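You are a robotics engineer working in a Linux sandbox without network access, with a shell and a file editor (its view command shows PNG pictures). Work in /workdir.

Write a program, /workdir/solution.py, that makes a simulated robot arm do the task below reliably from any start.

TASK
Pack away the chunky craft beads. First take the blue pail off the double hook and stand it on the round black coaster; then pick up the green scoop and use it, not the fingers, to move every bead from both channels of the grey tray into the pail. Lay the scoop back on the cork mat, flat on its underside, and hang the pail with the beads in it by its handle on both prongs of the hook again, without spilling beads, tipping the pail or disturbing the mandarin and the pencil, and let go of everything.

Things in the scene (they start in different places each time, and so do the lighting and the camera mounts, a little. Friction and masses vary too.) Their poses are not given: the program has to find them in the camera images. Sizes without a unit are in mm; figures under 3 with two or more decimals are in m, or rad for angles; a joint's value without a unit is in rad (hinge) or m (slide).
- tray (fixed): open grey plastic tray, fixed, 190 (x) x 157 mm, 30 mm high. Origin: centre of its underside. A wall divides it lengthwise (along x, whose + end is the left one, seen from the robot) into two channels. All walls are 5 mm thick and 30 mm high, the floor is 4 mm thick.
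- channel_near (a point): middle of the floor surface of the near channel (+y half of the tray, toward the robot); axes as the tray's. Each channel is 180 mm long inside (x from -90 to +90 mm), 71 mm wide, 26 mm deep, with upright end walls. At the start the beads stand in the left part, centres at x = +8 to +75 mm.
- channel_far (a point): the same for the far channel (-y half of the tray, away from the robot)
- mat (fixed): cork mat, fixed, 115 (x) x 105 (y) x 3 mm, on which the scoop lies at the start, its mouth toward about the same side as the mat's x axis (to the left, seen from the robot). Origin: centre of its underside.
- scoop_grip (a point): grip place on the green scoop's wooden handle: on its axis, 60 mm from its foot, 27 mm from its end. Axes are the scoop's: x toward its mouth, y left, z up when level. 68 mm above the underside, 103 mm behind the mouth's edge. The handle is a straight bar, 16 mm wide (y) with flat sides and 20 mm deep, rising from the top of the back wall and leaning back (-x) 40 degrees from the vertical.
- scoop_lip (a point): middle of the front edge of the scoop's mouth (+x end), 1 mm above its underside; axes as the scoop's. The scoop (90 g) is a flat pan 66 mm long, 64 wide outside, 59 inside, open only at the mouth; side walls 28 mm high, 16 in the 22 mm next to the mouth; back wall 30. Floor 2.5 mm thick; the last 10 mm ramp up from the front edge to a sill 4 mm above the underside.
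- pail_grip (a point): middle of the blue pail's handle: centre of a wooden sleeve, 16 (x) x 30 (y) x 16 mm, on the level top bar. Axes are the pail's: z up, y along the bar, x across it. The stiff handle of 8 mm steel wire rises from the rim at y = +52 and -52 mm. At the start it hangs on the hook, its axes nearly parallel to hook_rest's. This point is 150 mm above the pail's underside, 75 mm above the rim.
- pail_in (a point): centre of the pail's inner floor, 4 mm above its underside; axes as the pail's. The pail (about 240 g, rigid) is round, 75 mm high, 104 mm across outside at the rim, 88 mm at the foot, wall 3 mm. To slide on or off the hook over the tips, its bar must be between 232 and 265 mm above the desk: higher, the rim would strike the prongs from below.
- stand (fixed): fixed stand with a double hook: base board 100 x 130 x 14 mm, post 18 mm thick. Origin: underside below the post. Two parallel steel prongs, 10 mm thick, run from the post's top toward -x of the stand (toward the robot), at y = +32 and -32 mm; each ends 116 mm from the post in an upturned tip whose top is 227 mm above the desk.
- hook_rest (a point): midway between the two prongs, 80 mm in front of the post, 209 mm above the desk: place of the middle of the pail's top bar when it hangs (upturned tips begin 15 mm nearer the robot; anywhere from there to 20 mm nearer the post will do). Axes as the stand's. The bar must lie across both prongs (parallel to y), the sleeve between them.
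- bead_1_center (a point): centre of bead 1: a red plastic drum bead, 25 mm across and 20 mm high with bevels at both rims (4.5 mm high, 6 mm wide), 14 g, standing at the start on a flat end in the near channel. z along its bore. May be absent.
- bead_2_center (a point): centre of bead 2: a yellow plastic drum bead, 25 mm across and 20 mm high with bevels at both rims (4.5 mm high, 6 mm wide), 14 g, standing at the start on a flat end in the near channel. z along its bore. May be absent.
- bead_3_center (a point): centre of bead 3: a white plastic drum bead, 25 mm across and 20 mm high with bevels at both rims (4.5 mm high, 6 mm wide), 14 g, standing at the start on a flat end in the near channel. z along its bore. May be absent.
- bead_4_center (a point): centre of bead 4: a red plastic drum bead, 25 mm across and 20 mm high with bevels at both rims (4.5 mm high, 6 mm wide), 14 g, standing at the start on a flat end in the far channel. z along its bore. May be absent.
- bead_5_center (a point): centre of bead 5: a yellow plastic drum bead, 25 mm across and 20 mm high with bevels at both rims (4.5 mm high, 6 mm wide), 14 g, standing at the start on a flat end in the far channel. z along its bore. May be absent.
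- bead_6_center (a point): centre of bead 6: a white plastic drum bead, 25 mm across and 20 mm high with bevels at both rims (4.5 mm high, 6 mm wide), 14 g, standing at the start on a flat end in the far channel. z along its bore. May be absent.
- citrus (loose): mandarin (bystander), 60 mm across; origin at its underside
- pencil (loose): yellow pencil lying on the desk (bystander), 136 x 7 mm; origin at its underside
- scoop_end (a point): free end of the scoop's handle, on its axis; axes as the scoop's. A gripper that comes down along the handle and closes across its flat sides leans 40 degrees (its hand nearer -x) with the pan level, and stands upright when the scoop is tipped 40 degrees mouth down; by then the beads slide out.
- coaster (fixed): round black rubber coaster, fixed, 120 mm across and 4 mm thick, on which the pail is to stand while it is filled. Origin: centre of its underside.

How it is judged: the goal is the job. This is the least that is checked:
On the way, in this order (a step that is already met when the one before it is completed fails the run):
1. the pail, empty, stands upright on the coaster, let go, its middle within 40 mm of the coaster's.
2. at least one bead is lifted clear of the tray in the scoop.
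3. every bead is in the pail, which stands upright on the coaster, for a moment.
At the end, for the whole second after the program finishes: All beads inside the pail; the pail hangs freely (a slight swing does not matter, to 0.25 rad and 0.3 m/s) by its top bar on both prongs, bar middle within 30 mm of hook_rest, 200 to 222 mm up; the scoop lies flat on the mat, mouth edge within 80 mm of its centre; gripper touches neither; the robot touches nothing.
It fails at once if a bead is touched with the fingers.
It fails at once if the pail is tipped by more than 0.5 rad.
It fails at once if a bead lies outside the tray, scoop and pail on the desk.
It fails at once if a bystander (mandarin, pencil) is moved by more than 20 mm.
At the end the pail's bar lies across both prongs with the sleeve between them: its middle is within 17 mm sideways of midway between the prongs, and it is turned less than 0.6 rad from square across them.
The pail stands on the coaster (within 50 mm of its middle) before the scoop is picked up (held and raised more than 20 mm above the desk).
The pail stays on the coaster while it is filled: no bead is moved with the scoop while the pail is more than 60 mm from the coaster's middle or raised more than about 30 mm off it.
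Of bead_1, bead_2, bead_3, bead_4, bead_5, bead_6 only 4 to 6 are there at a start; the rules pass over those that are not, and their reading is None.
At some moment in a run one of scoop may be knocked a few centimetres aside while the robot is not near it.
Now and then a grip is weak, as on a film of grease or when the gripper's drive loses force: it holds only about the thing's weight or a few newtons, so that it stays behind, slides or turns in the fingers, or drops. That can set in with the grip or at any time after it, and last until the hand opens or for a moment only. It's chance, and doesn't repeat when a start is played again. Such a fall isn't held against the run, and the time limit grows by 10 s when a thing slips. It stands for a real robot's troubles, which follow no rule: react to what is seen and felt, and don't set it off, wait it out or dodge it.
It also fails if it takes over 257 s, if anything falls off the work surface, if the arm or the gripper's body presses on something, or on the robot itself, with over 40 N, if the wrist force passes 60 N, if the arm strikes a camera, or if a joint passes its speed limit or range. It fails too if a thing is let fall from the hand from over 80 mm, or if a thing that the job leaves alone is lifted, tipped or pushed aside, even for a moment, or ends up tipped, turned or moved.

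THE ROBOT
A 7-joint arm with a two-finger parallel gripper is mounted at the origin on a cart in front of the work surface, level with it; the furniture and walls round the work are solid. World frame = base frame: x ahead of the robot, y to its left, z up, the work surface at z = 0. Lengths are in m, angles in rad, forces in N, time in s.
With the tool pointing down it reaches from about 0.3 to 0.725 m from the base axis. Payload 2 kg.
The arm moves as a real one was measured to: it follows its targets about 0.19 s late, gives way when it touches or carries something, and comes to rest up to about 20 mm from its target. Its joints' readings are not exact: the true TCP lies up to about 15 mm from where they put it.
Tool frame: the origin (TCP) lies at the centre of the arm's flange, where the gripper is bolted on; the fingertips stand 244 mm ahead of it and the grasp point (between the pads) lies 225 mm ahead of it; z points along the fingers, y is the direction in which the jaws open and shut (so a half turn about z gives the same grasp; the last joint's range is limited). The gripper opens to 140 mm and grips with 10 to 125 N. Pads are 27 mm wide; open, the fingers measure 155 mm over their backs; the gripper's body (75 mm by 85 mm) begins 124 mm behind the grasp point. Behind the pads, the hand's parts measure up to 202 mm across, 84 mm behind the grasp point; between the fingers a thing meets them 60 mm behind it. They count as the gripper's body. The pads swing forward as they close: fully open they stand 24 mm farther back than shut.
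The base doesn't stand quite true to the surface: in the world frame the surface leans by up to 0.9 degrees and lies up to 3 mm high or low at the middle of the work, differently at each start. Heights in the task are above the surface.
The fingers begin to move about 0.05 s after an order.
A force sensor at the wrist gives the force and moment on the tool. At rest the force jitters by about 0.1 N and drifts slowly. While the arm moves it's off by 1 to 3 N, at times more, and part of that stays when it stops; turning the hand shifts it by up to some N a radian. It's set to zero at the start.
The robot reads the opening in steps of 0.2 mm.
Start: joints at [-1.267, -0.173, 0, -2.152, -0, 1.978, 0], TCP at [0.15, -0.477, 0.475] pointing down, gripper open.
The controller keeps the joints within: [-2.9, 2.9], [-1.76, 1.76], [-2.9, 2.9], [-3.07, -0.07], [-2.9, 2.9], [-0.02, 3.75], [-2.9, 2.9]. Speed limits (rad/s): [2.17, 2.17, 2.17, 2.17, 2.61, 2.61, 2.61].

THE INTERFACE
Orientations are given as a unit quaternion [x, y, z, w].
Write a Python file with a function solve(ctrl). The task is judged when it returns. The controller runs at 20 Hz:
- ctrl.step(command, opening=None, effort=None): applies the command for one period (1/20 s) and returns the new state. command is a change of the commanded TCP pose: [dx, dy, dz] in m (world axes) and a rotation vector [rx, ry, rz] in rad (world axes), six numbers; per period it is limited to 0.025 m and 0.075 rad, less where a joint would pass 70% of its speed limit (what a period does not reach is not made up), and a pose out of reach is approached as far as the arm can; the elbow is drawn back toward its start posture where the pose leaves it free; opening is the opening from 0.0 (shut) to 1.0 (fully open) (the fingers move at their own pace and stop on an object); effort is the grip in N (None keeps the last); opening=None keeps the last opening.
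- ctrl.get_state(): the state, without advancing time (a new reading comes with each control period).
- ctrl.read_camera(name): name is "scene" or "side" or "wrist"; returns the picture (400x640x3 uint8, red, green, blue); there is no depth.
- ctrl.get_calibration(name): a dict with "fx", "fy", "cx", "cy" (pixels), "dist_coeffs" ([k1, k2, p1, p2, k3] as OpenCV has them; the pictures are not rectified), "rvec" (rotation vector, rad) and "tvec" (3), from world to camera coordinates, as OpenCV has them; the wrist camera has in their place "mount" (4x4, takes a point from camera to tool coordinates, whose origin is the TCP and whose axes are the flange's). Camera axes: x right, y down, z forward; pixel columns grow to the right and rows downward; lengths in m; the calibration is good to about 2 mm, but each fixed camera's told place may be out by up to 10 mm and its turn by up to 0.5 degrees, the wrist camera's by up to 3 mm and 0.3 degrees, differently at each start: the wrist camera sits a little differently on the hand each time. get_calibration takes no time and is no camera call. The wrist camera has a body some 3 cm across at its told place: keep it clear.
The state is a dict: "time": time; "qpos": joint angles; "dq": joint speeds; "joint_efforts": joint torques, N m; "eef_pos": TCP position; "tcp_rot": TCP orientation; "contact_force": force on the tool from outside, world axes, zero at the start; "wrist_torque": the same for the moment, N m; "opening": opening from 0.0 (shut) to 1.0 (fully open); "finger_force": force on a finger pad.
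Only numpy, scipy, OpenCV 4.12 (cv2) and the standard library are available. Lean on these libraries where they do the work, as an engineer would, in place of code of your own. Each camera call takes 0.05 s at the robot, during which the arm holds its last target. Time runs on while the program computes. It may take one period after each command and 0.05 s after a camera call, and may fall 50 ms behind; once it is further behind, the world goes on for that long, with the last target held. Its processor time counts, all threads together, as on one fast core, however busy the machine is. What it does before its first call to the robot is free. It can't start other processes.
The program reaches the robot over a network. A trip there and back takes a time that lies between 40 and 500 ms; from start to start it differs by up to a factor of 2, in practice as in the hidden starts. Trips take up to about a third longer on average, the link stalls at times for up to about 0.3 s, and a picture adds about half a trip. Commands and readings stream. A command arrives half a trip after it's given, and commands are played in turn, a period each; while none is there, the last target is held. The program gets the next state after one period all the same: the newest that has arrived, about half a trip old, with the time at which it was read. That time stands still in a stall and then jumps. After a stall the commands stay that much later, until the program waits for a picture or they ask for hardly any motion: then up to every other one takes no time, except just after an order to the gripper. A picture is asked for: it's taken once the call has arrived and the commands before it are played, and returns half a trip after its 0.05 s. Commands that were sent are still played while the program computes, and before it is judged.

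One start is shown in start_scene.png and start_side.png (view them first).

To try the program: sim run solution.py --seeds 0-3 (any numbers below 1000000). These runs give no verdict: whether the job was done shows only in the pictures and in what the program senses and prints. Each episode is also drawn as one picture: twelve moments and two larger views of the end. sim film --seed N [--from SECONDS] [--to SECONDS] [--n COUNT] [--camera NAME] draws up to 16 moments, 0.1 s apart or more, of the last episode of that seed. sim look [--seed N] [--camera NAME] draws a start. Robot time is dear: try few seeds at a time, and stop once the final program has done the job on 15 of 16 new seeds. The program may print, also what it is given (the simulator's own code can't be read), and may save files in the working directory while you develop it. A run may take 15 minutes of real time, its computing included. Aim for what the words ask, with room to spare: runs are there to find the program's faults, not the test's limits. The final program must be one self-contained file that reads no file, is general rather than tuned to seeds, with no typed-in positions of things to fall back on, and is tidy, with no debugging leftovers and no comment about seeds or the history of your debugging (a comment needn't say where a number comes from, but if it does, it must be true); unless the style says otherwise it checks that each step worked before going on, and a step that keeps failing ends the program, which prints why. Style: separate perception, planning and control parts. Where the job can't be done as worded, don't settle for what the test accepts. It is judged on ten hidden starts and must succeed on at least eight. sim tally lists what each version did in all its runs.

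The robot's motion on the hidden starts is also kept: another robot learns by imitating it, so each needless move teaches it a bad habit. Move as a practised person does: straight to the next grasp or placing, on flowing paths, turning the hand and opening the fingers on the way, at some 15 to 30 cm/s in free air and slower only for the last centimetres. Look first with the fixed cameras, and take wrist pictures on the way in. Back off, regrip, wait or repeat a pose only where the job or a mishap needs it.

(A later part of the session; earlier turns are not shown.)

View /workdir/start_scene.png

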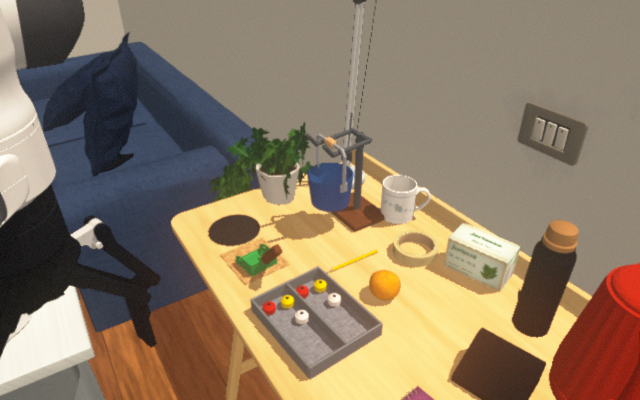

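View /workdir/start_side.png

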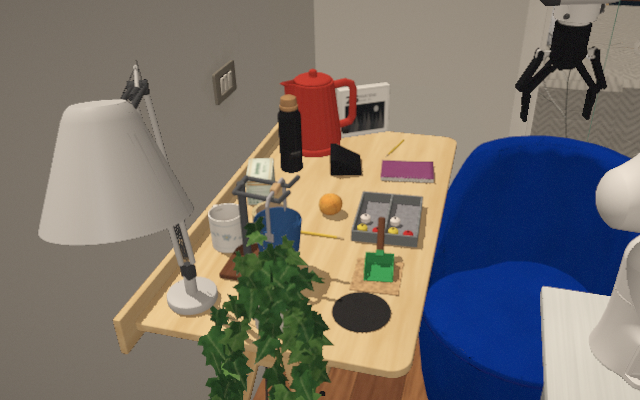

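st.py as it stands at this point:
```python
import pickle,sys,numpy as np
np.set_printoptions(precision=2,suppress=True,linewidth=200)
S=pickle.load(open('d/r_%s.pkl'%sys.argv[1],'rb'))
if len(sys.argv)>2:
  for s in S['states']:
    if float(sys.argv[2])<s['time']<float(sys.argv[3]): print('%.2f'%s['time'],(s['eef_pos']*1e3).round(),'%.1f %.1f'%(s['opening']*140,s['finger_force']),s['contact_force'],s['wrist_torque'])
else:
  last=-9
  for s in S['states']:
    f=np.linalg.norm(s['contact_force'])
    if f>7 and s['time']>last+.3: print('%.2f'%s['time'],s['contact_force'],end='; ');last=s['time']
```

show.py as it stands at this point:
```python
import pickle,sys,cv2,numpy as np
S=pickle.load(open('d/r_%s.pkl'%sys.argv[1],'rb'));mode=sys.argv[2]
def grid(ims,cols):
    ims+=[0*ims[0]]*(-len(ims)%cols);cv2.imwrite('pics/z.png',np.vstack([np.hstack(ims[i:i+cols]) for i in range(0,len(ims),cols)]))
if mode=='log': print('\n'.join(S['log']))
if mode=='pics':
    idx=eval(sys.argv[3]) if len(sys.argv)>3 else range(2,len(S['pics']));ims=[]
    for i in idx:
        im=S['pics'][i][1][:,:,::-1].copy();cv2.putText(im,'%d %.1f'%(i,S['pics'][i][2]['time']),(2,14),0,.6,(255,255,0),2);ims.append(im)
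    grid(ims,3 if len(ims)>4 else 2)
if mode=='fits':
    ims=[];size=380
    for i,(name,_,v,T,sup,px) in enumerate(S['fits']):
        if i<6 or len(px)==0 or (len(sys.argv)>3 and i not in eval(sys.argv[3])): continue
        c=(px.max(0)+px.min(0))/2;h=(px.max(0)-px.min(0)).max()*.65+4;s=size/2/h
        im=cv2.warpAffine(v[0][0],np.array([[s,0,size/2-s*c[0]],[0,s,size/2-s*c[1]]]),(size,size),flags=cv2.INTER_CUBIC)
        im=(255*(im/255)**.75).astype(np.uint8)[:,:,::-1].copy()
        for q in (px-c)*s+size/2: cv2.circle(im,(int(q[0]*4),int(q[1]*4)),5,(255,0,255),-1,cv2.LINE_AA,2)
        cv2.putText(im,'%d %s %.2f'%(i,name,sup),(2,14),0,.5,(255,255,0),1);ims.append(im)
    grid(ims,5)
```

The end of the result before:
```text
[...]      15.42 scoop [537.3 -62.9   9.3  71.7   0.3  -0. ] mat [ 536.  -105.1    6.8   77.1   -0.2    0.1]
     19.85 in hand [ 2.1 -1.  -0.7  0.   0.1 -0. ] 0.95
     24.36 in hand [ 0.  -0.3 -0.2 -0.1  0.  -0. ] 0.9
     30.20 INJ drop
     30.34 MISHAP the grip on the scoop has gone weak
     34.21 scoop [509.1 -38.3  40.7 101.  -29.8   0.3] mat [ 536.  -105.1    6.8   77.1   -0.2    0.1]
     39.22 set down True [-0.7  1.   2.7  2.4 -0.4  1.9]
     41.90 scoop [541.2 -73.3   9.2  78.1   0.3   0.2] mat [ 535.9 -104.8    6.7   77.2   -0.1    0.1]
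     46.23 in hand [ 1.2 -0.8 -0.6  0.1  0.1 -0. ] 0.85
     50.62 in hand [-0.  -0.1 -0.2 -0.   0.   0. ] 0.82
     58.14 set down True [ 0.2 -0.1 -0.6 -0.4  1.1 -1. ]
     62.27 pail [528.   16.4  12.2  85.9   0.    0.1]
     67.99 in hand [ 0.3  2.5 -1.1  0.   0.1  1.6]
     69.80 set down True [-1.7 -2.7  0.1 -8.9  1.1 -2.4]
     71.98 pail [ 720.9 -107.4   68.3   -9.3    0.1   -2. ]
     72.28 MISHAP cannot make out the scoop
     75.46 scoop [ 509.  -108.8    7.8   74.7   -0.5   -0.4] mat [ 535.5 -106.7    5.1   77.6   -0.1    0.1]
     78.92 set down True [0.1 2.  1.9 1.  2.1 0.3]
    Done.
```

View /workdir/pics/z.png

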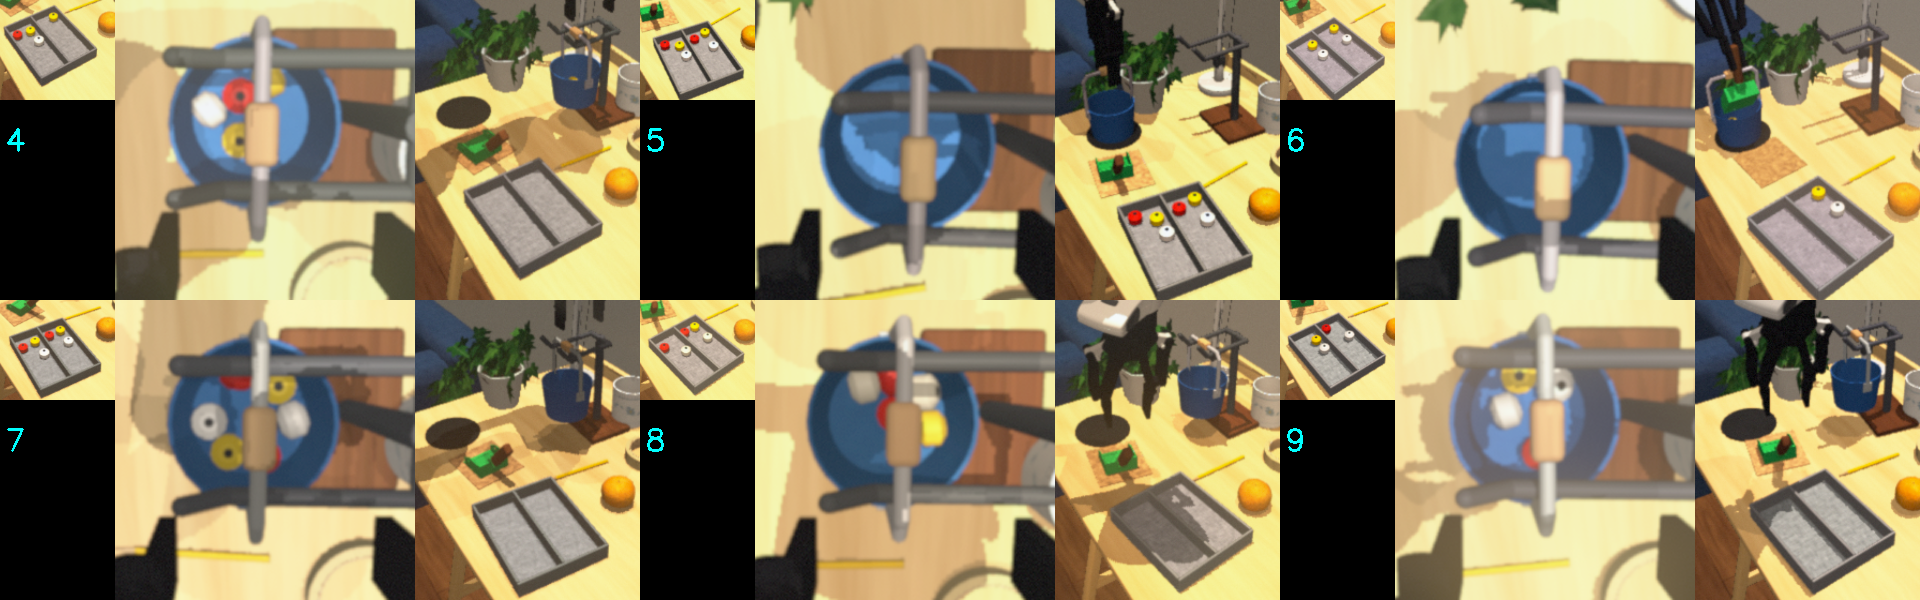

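```bash
cd /workdir; python3 show.py 195528 log | grep -v '^ *[0-9.]*   \[' | sed -n '15,26p'|cut -c1-150; python3 show.py 183832 log | tail -9 | cut -c1-450;  python3 show.py 195528 pics "[7,8,9]"; cp pics/z.png pics/y.png; python3 show.py 203059 pics "[-1]"; cp pics/z.png pics/x.png; python3 show.py 183832 pics "[-4]"; cp pics/z.png pics/w.png; python3 show.py 206646 pics "[-1]"; python3 -c "
import cv2,numpy as np;r=lambda n:cv2.imread('pics/%s.png'%n);y=r('y');cv2.imwrite('pics/z.png',np.vstack([np.hstack([y[:400],y[400:,:640]]),np.hstack([r(n)[:,:640] for n in 'xwz'])]))"
```

View /workdir/pics/z.png

```text
 25.23 INJ 0.1145
 25.43 MISHAP the grip on the scoop has gone weak
 26.73 set down True [ 3.2 -0.6  3.5 -2.8 -4.2  2.1]
 30.15 scoop [ 472.9 -247.1    9.8   84.5    0.    -0.5] mat [ 521.7 -116.7    6.8   95.5   -0.1   -0.1]
 32.25 closed 0.0135 107.1192
 33.34 in hand [ 3.3  0.4 -1.  -0.3  0.1  0. ] 0.86
 33.59 tray [ 502.9 -336.1    4.7   84.5    0.1   -0.5]
 33.59 swept 0 [89.9 -0.2  1.6] fill 2.7701
 38.41 poured 0.3907 [-14.2  -0.9  72.3   2.6  49.8   2.5]
 40.19 poured 0.5505 [-18.9  -2.8  77.5   3.7  60.7   4.6]
 40.19 MISHAP a bead does not leave the scoop
 44.71 set down True [-1.6 -0.6 -3.   0.5  4.2 -1.2]
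 69.80 set down True [-1.7 -2.7  0.1 -8.9  1.1 -2.4]
 71.98 pail [ 720.9 -107.4   68.3   -9.3    0.1   -2. ]
 72.28 MISHAP cannot make out the scoop
 72.70 spotted [-9.6 24.7  3.  -3.   0.3 -0.3]
 75.46 scoop [ 509.  -108.8    7.8   74.7   -0.5   -0.4] mat [ 535.5 -106.7    5.1   77.6   -0.1    0.1]
 77.36 closed 0.0123 107.3446
 78.92 set down True [0.1 2.  1.9 1.  2.1 0.3]
 80.62 spotted [37.5 -0.9  2.8  0.3  0.1  0. ]
 80.62 supports coast:0.96 coast:0.96 tray:0.63 scoop:0.89 mat:0.81 pail :0.72 pail :0.70 hook:0.81 pail:0.83 coast:0.96 pail :0.77 scoop:0.91 mat:0.75 scoop:0.93 held:0.95 tray:0.86 held:0.90 tray:0.83 pail:0.78 falle:0.96 mat:0.76 scoop:0.91 held:0.85 tray:0.84 held:0.82 tray:0.84 pail:0.80 pail:0.65 pail :0.88 pail:0.72 scoop:0.53 scoop:0.56 mat:0.72 scoop:0.73 scoop:0.91
```

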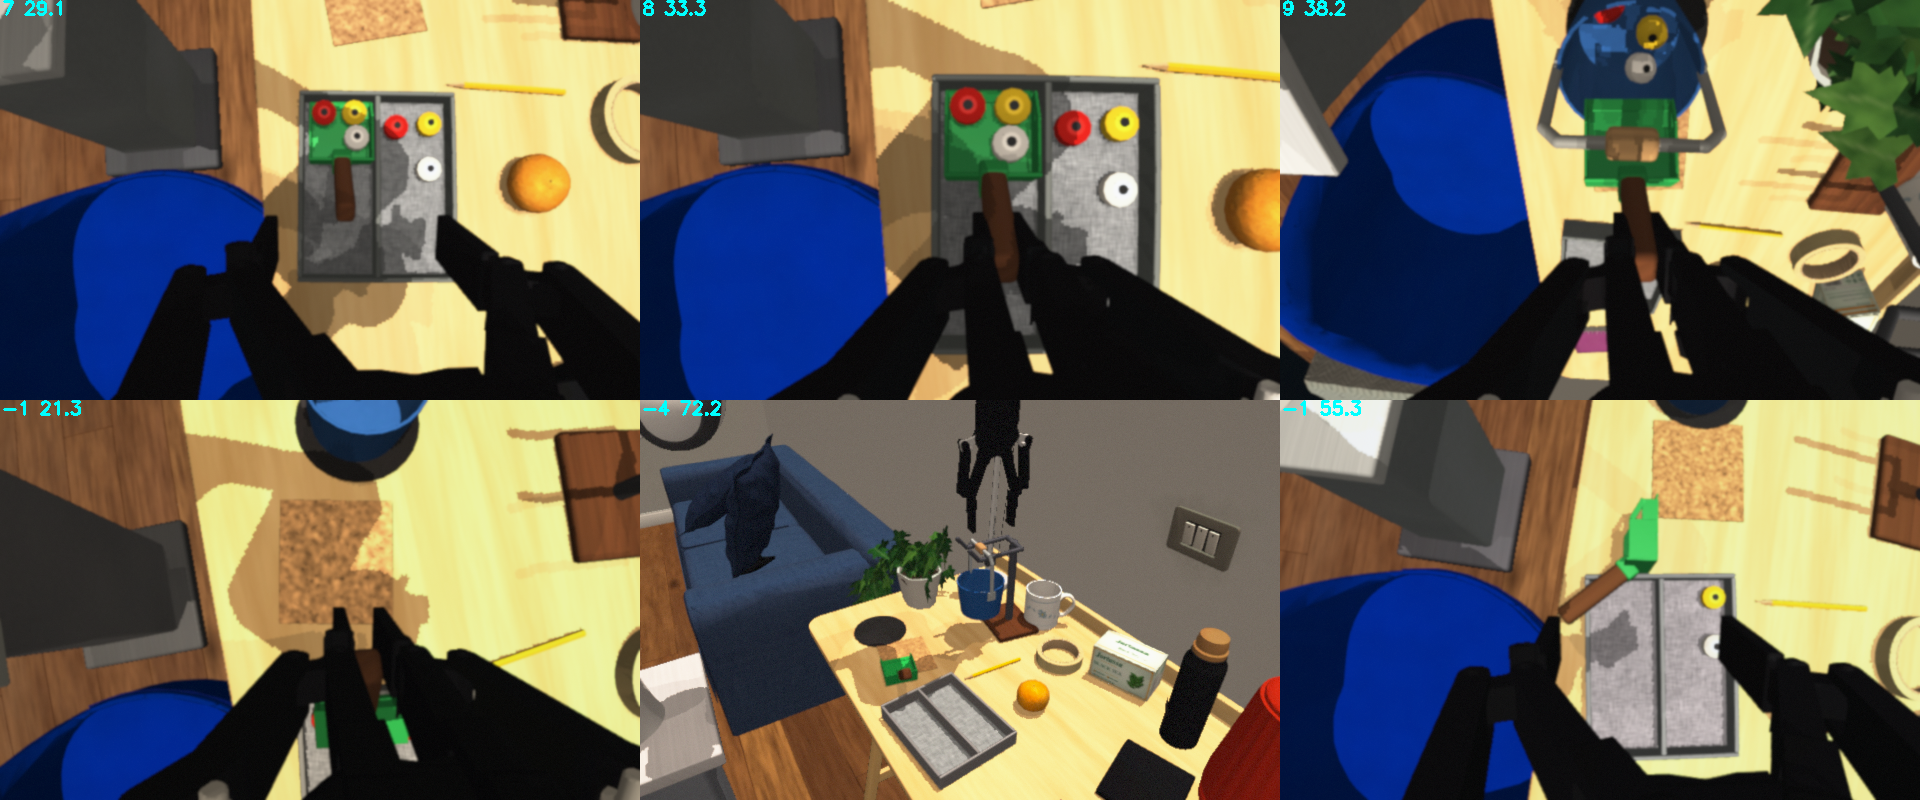

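```bash
cd /workdir; python3 - <<'E'
import pickle
S=pickle.load(open('d/r_195528.pkl','rb'));print([(i,f[0],round(f[4],2)) for i,f in enumerate(S['fits'])][12:30])
S=pickle.load(open('d/r_183832.pkl','rb'));print(len(S['fits']))
E
python3 show.py 195528 fits "[22,23,24,25]"; cp pics/z.png pics/y.png;python3 show.py 183832 fits "range(27,36)";python3 -c "
import cv2,numpy as np;r=lambda n:cv2.imread('pics/%s.png'%n);cv2.imwrite('pics/z.png',np.vstack([r('y'),r('z')]))"; python3 st.py 195528 37.4 38.3 | awk 'NR%2==0'
```

View /workdir/pics/z.png

```text
[(12, 'mat', np.float64(0.89)), (13, 'scoop', np.float64(0.91)), (14, 'held', np.float64(0.93)), (15, 'tray', np.float64(0.89)), (16, 'held', np.float64(0.81)), (17, 'tray', np.float64(0.84)), (18, 'fallen scoop', np.float64(0.85)), (19, 'scoop', np.float64(0.81)), (20, 'held', np.float64(0.86)), (21, 'tray', np.float64(0.84)), (22, 'pail', np.float64(0.73)), (23, 'pail', np.float64(0.8)), (24, 'held', np.float64(0.93)), (25, 'mat', np.float64(0.93)), (26, 'scoop', np.float64(0.93)), (27, 'held', np.float64(0.92)), (28, 'tray', np.float64(0.84)), (29, 'held', np.float64(0.94))]
35
37.48 [507. 117. 400.] 13.0 111.2 [-0.39  1.6  -1.72] [ 1.51 -0.05 -0.01]
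37.58 [508. 127. 396.] 13.0 111.2 [-0.23  0.91 -1.84] [ 1.59 -0.04  0.  ]
37.68 [510. 129. 394.] 13.0 111.2 [ 0.2   0.8  -1.58] [ 1.61 -0.02 -0.03]
37.78 [511. 127. 393.] 13.0 111.2 [ 0.15  0.18 -1.12] [ 1.41 -0.03 -0.02]
37.88 [512. 125. 394.] 13.0 111.2 [ 0.32 -0.68 -0.77] [ 1.4  -0.07  0.  ]
37.99 [512. 124. 394.] 13.0 111.2 [ 0.09 -0.2  -1.14] [ 1.44 -0.08  0.02]
```

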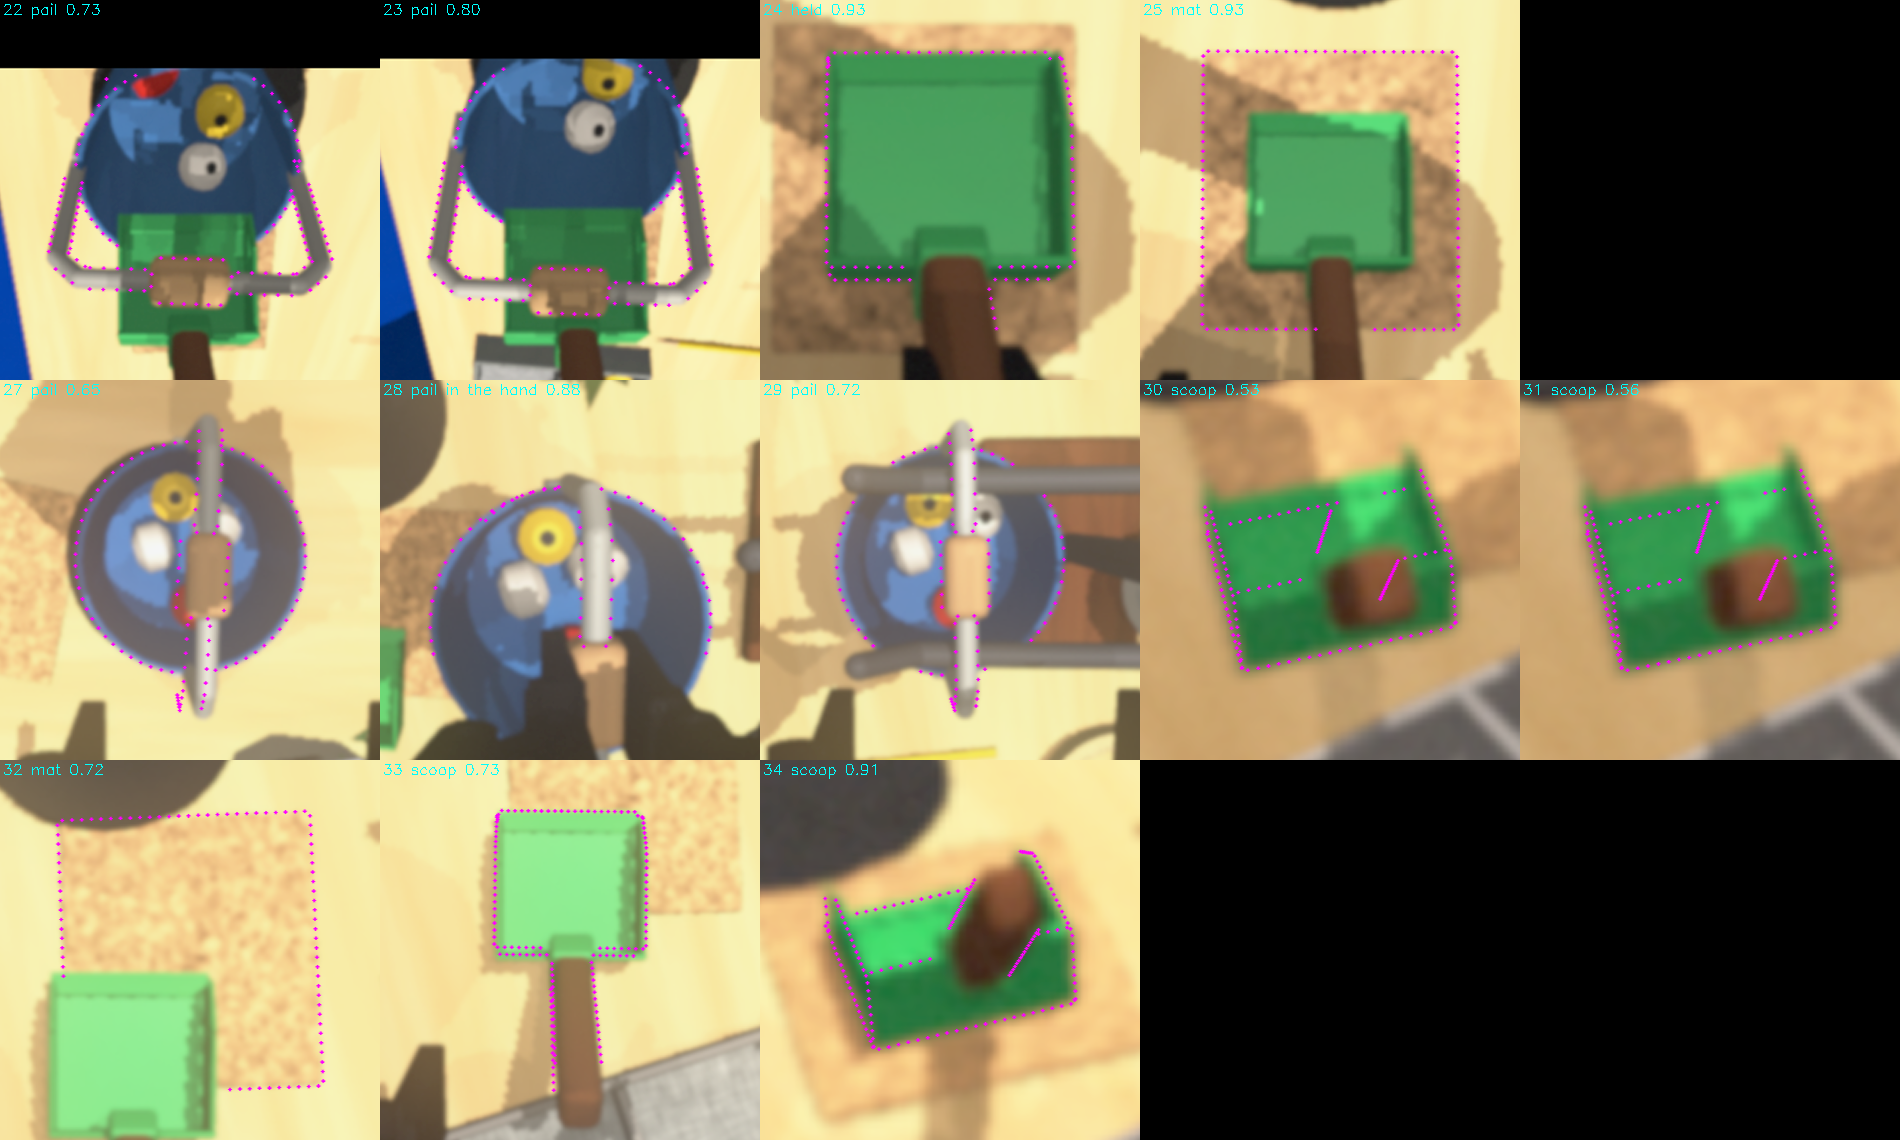

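```bash
cd /workdir; python3 st.py 195528 31.9 36.5 | awk 'NR%4==0'; python3 show.py 195528 fits "[18,19,20,21,27]"
```

View /workdir/pics/z.png

```text
32.10 [ 456. -403.  293.] 19.4 0.1 [ 0.68 -1.19  0.36] [-0.65 -0.16 -0.09]
32.30 [ 456. -403.  294.] 13.5 107.1 [-0.15 -0.78  1.73] [-0.45  0.06  0.01]
32.50 [ 456. -403.  294.] 13.5 107.1 [-0.57 -0.82  2.34] [-0.51  0.17  0.03]
32.70 [ 457. -401.  294.] 13.5 107.2 [-0.3  -1.42  2.42] [-0.3  -0.02  0.  ]
32.90 [ 459. -392.  299.] 13.5 107.3 [-1.   -2.24  2.59] [-0.68  0.2   0.11]
33.09 [ 459. -386.  303.] 13.5 107.2 [-0.72 -3.32  1.92] [-1.2   0.23  0.06]
33.69 [ 458. -384.  303.] 13.5 107.2 [ 0.24 -3.59  1.34] [-1.29  0.03 -0.  ]
33.89 [ 458. -385.  303.] 13.5 107.1 [ 0.06 -2.04 -0.14] [-0.97  0.15  0.07]
34.08 [ 457. -388.  302.] 13.5 107.1 [ 0.52 -2.17 -1.48] [-1.44  0.   -0.  ]
34.29 [ 454. -401.  299.] 13.5 107.1 [ 0.14 -1.98 -1.65] [-1.38  0.05  0.01]
34.48 [ 451. -417.  294.] 13.5 107.1 [-0.4  -1.68 -1.79] [-1.34  0.09  0.01]
34.69 [ 450. -434.  288.] 13.5 107.1 [-0.14 -1.54 -1.29] [-1.48  0.1   0.01]
34.89 [ 448. -450.  286.] 13.5 107.1 [ 0.04 -2.4  -2.93] [-1.66  0.12 -0.  ]
35.09 [ 449. -454.  299.] 13.5 107.1 [-0.85 -2.43 -0.9 ] [-1.43  0.17  0.  ]
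35.28 [ 462. -433.  319.] 13.5 107.1 [-0.47 -3.11 -0.71] [-1.5   0.06 -0.05]
35.49 [ 480. -385.  336.] 13.5 107.1 [-0.23 -1.42 -1.25] [-1.27  0.03 -0.02]
35.69 [ 494. -335.  348.] 13.0 110.2 [-0.12 -0.87 -1.39] [-1.22 -0.   -0.01]
35.88 [ 505. -290.  359.] 13.0 110.3 [-0.2  -0.99 -0.93] [-1.21 -0.03 -0.01]
36.09 [ 515. -242.  372.] 13.0 110.3 [ 0.41 -0.88 -1.79] [-1.06 -0.11 -0.04]
36.28 [ 522. -193.  389.] 13.0 110.2 [ 0.23 -1.25 -0.81] [-0.92 -0.12 -0.02]
36.48 [ 523. -133.  409.] 13.0 110.2 [ 0.58 -0.67 -1.1 ] [-0.44 -0.14 -0.01]
```

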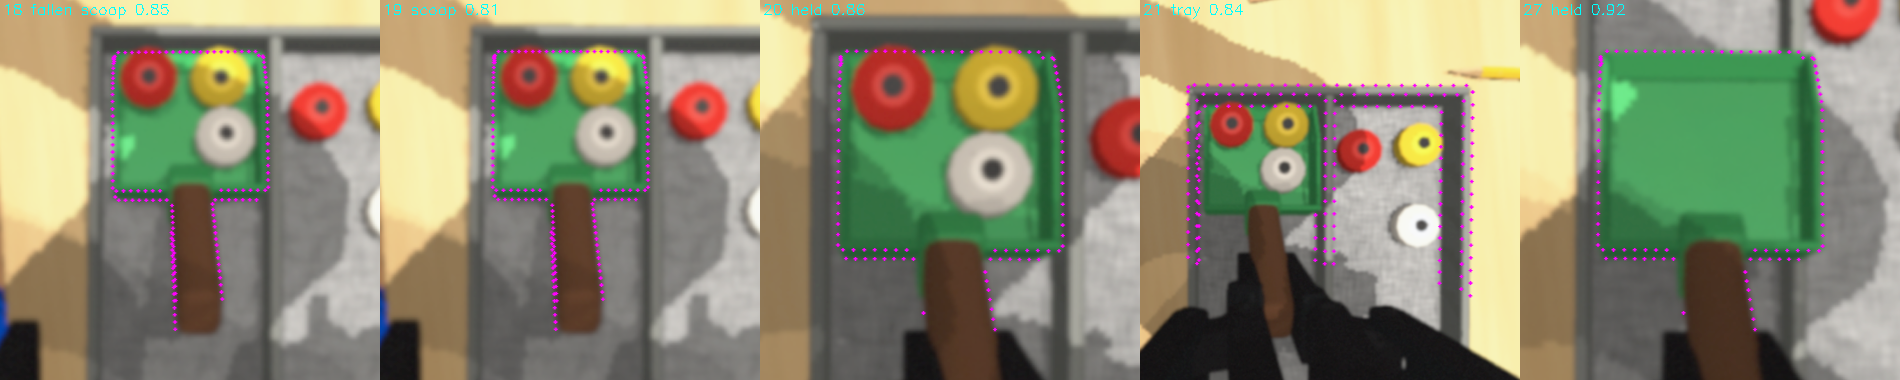

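```bash
cd /workdir; python3 st.py 195528 35.4 35.75; python3 show.py 195528 log | grep -v '^ *[0-9.]*   \[' | sed -n '26,33p'|cut -c1-150; python3 - <<'E'
import pickle,numpy as np,glob
for f in glob.glob('d/r_*'):
    S=pickle.load(open(f,'rb'));o=[]
    for a,b in zip(S['states'],S['states'][1:]):
        if a['finger_force']>70 and b['finger_force']>1 and abs(a['finger_force']-b['finger_force'])>1.5 and b['opening']<.125 and a['opening']<.1: o.append('%.1f:%.0f>%.0f'%(b['time'],a['finger_force'],b['finger_force']))
    print(f,o)
E
```

```text
35.43 [ 475. -399.  332.] 13.5 107.1 [ 0.03 -1.61 -1.19] [-1.3   0.06 -0.01]
35.49 [ 480. -385.  336.] 13.5 107.1 [-0.23 -1.42 -1.25] [-1.27  0.03 -0.02]
35.53 [ 483. -374.  339.] 13.5 107.1 [ 0.28 -0.79 -1.14] [-1.24  0.   -0.02]
35.59 [ 488. -360.  343.] 13.2 106.9 [-0.18 -0.47 -1.22] [-1.12  0.17  0.07]
35.64 [ 491. -347.  345.] 13.0 110.2 [ 0.01 -0.9  -2.2 ] [-1.86 -0.   -0.03]
35.69 [ 494. -335.  348.] 13.0 110.2 [-0.12 -0.87 -1.39] [-1.22 -0.   -0.01]
35.74 [ 497. -323.  351.] 13.0 110.3 [-0.8  -0.73 -1.81] [-1.22 -0.   -0.01]
 44.71 set down True [-1.6 -0.6 -3.   0.5  4.2 -1.2]
 47.08 scoop [516.4 -86.9   9.4  95.3   0.   -0.4] mat [ 521.1 -118.5    7.    95.4   -0.1   -0.1]
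 48.92 closed 0.0135 107.0428
 51.29 in hand [ 2.9  0.1 -0.6 -0.3  0.   0. ] 0.92
 51.45 tray [ 501.7 -337.2    3.    84.4    0.5   -0.5]
 53.20 floor [-14.9  -0.3   1.4] 2.8381
 55.75 in hand [ 0.2 -0.1 -0.2 -0.1  0.  -0. ] 0.94
 55.94 tray [ 503.  -335.9    5.    84.4    0.5   -0.5]
d/r_151310.pkl ['12.2:79>52', '29.4:107>109', '46.5:112>114', '46.6:114>117', '53.8:117>119', '72.9:108>33']
d/r_206646.pkl ['30.6:107>110', '32.9:111>19']
d/r_179332.pkl ['28.7:107>109', '28.9:110>113', '29.0:114>112', '29.0:112>114', '89.8:103>107', '117.6:107>111', '117.7:111>113']
d/r_183832.pkl ['11.1:79>82', '11.1:82>79', '30.3:110>15', '54.4:107>109', '79.3:108>74']
d/r_195528.pkl ['25.4:107>34', '35.6:107>110', '72.2:107>109', '86.8:78>17']
d/r_203059.pkl ['12.2:79>18', '19.3:107>35']
d/r_179616.pkl ['28.0:107>111', '28.0:111>113', '28.1:114>112', '28.2:112>114', '58.6:108>17', '88.5:108>110', '96.5:111>16', '118.0:108>16']
d/r_166576.pkl ['7.5:79>35', '17.2:79>52', '24.0:107>60', '46.7:107>108', '47.0:109>111', '76.0:78>50']
d/r_141080.pkl ['9.1:78>28', '9.2:80>83', '11.9:84>28', '17.8:108>59', '34.8:107>109', '34.9:109>115', '49.7:115>116', '56.2:118>9', '81.5:108>62']
d/r_179901.pkl ['13.0:79>55', '30.5:107>109', '67.5:79>53']
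```

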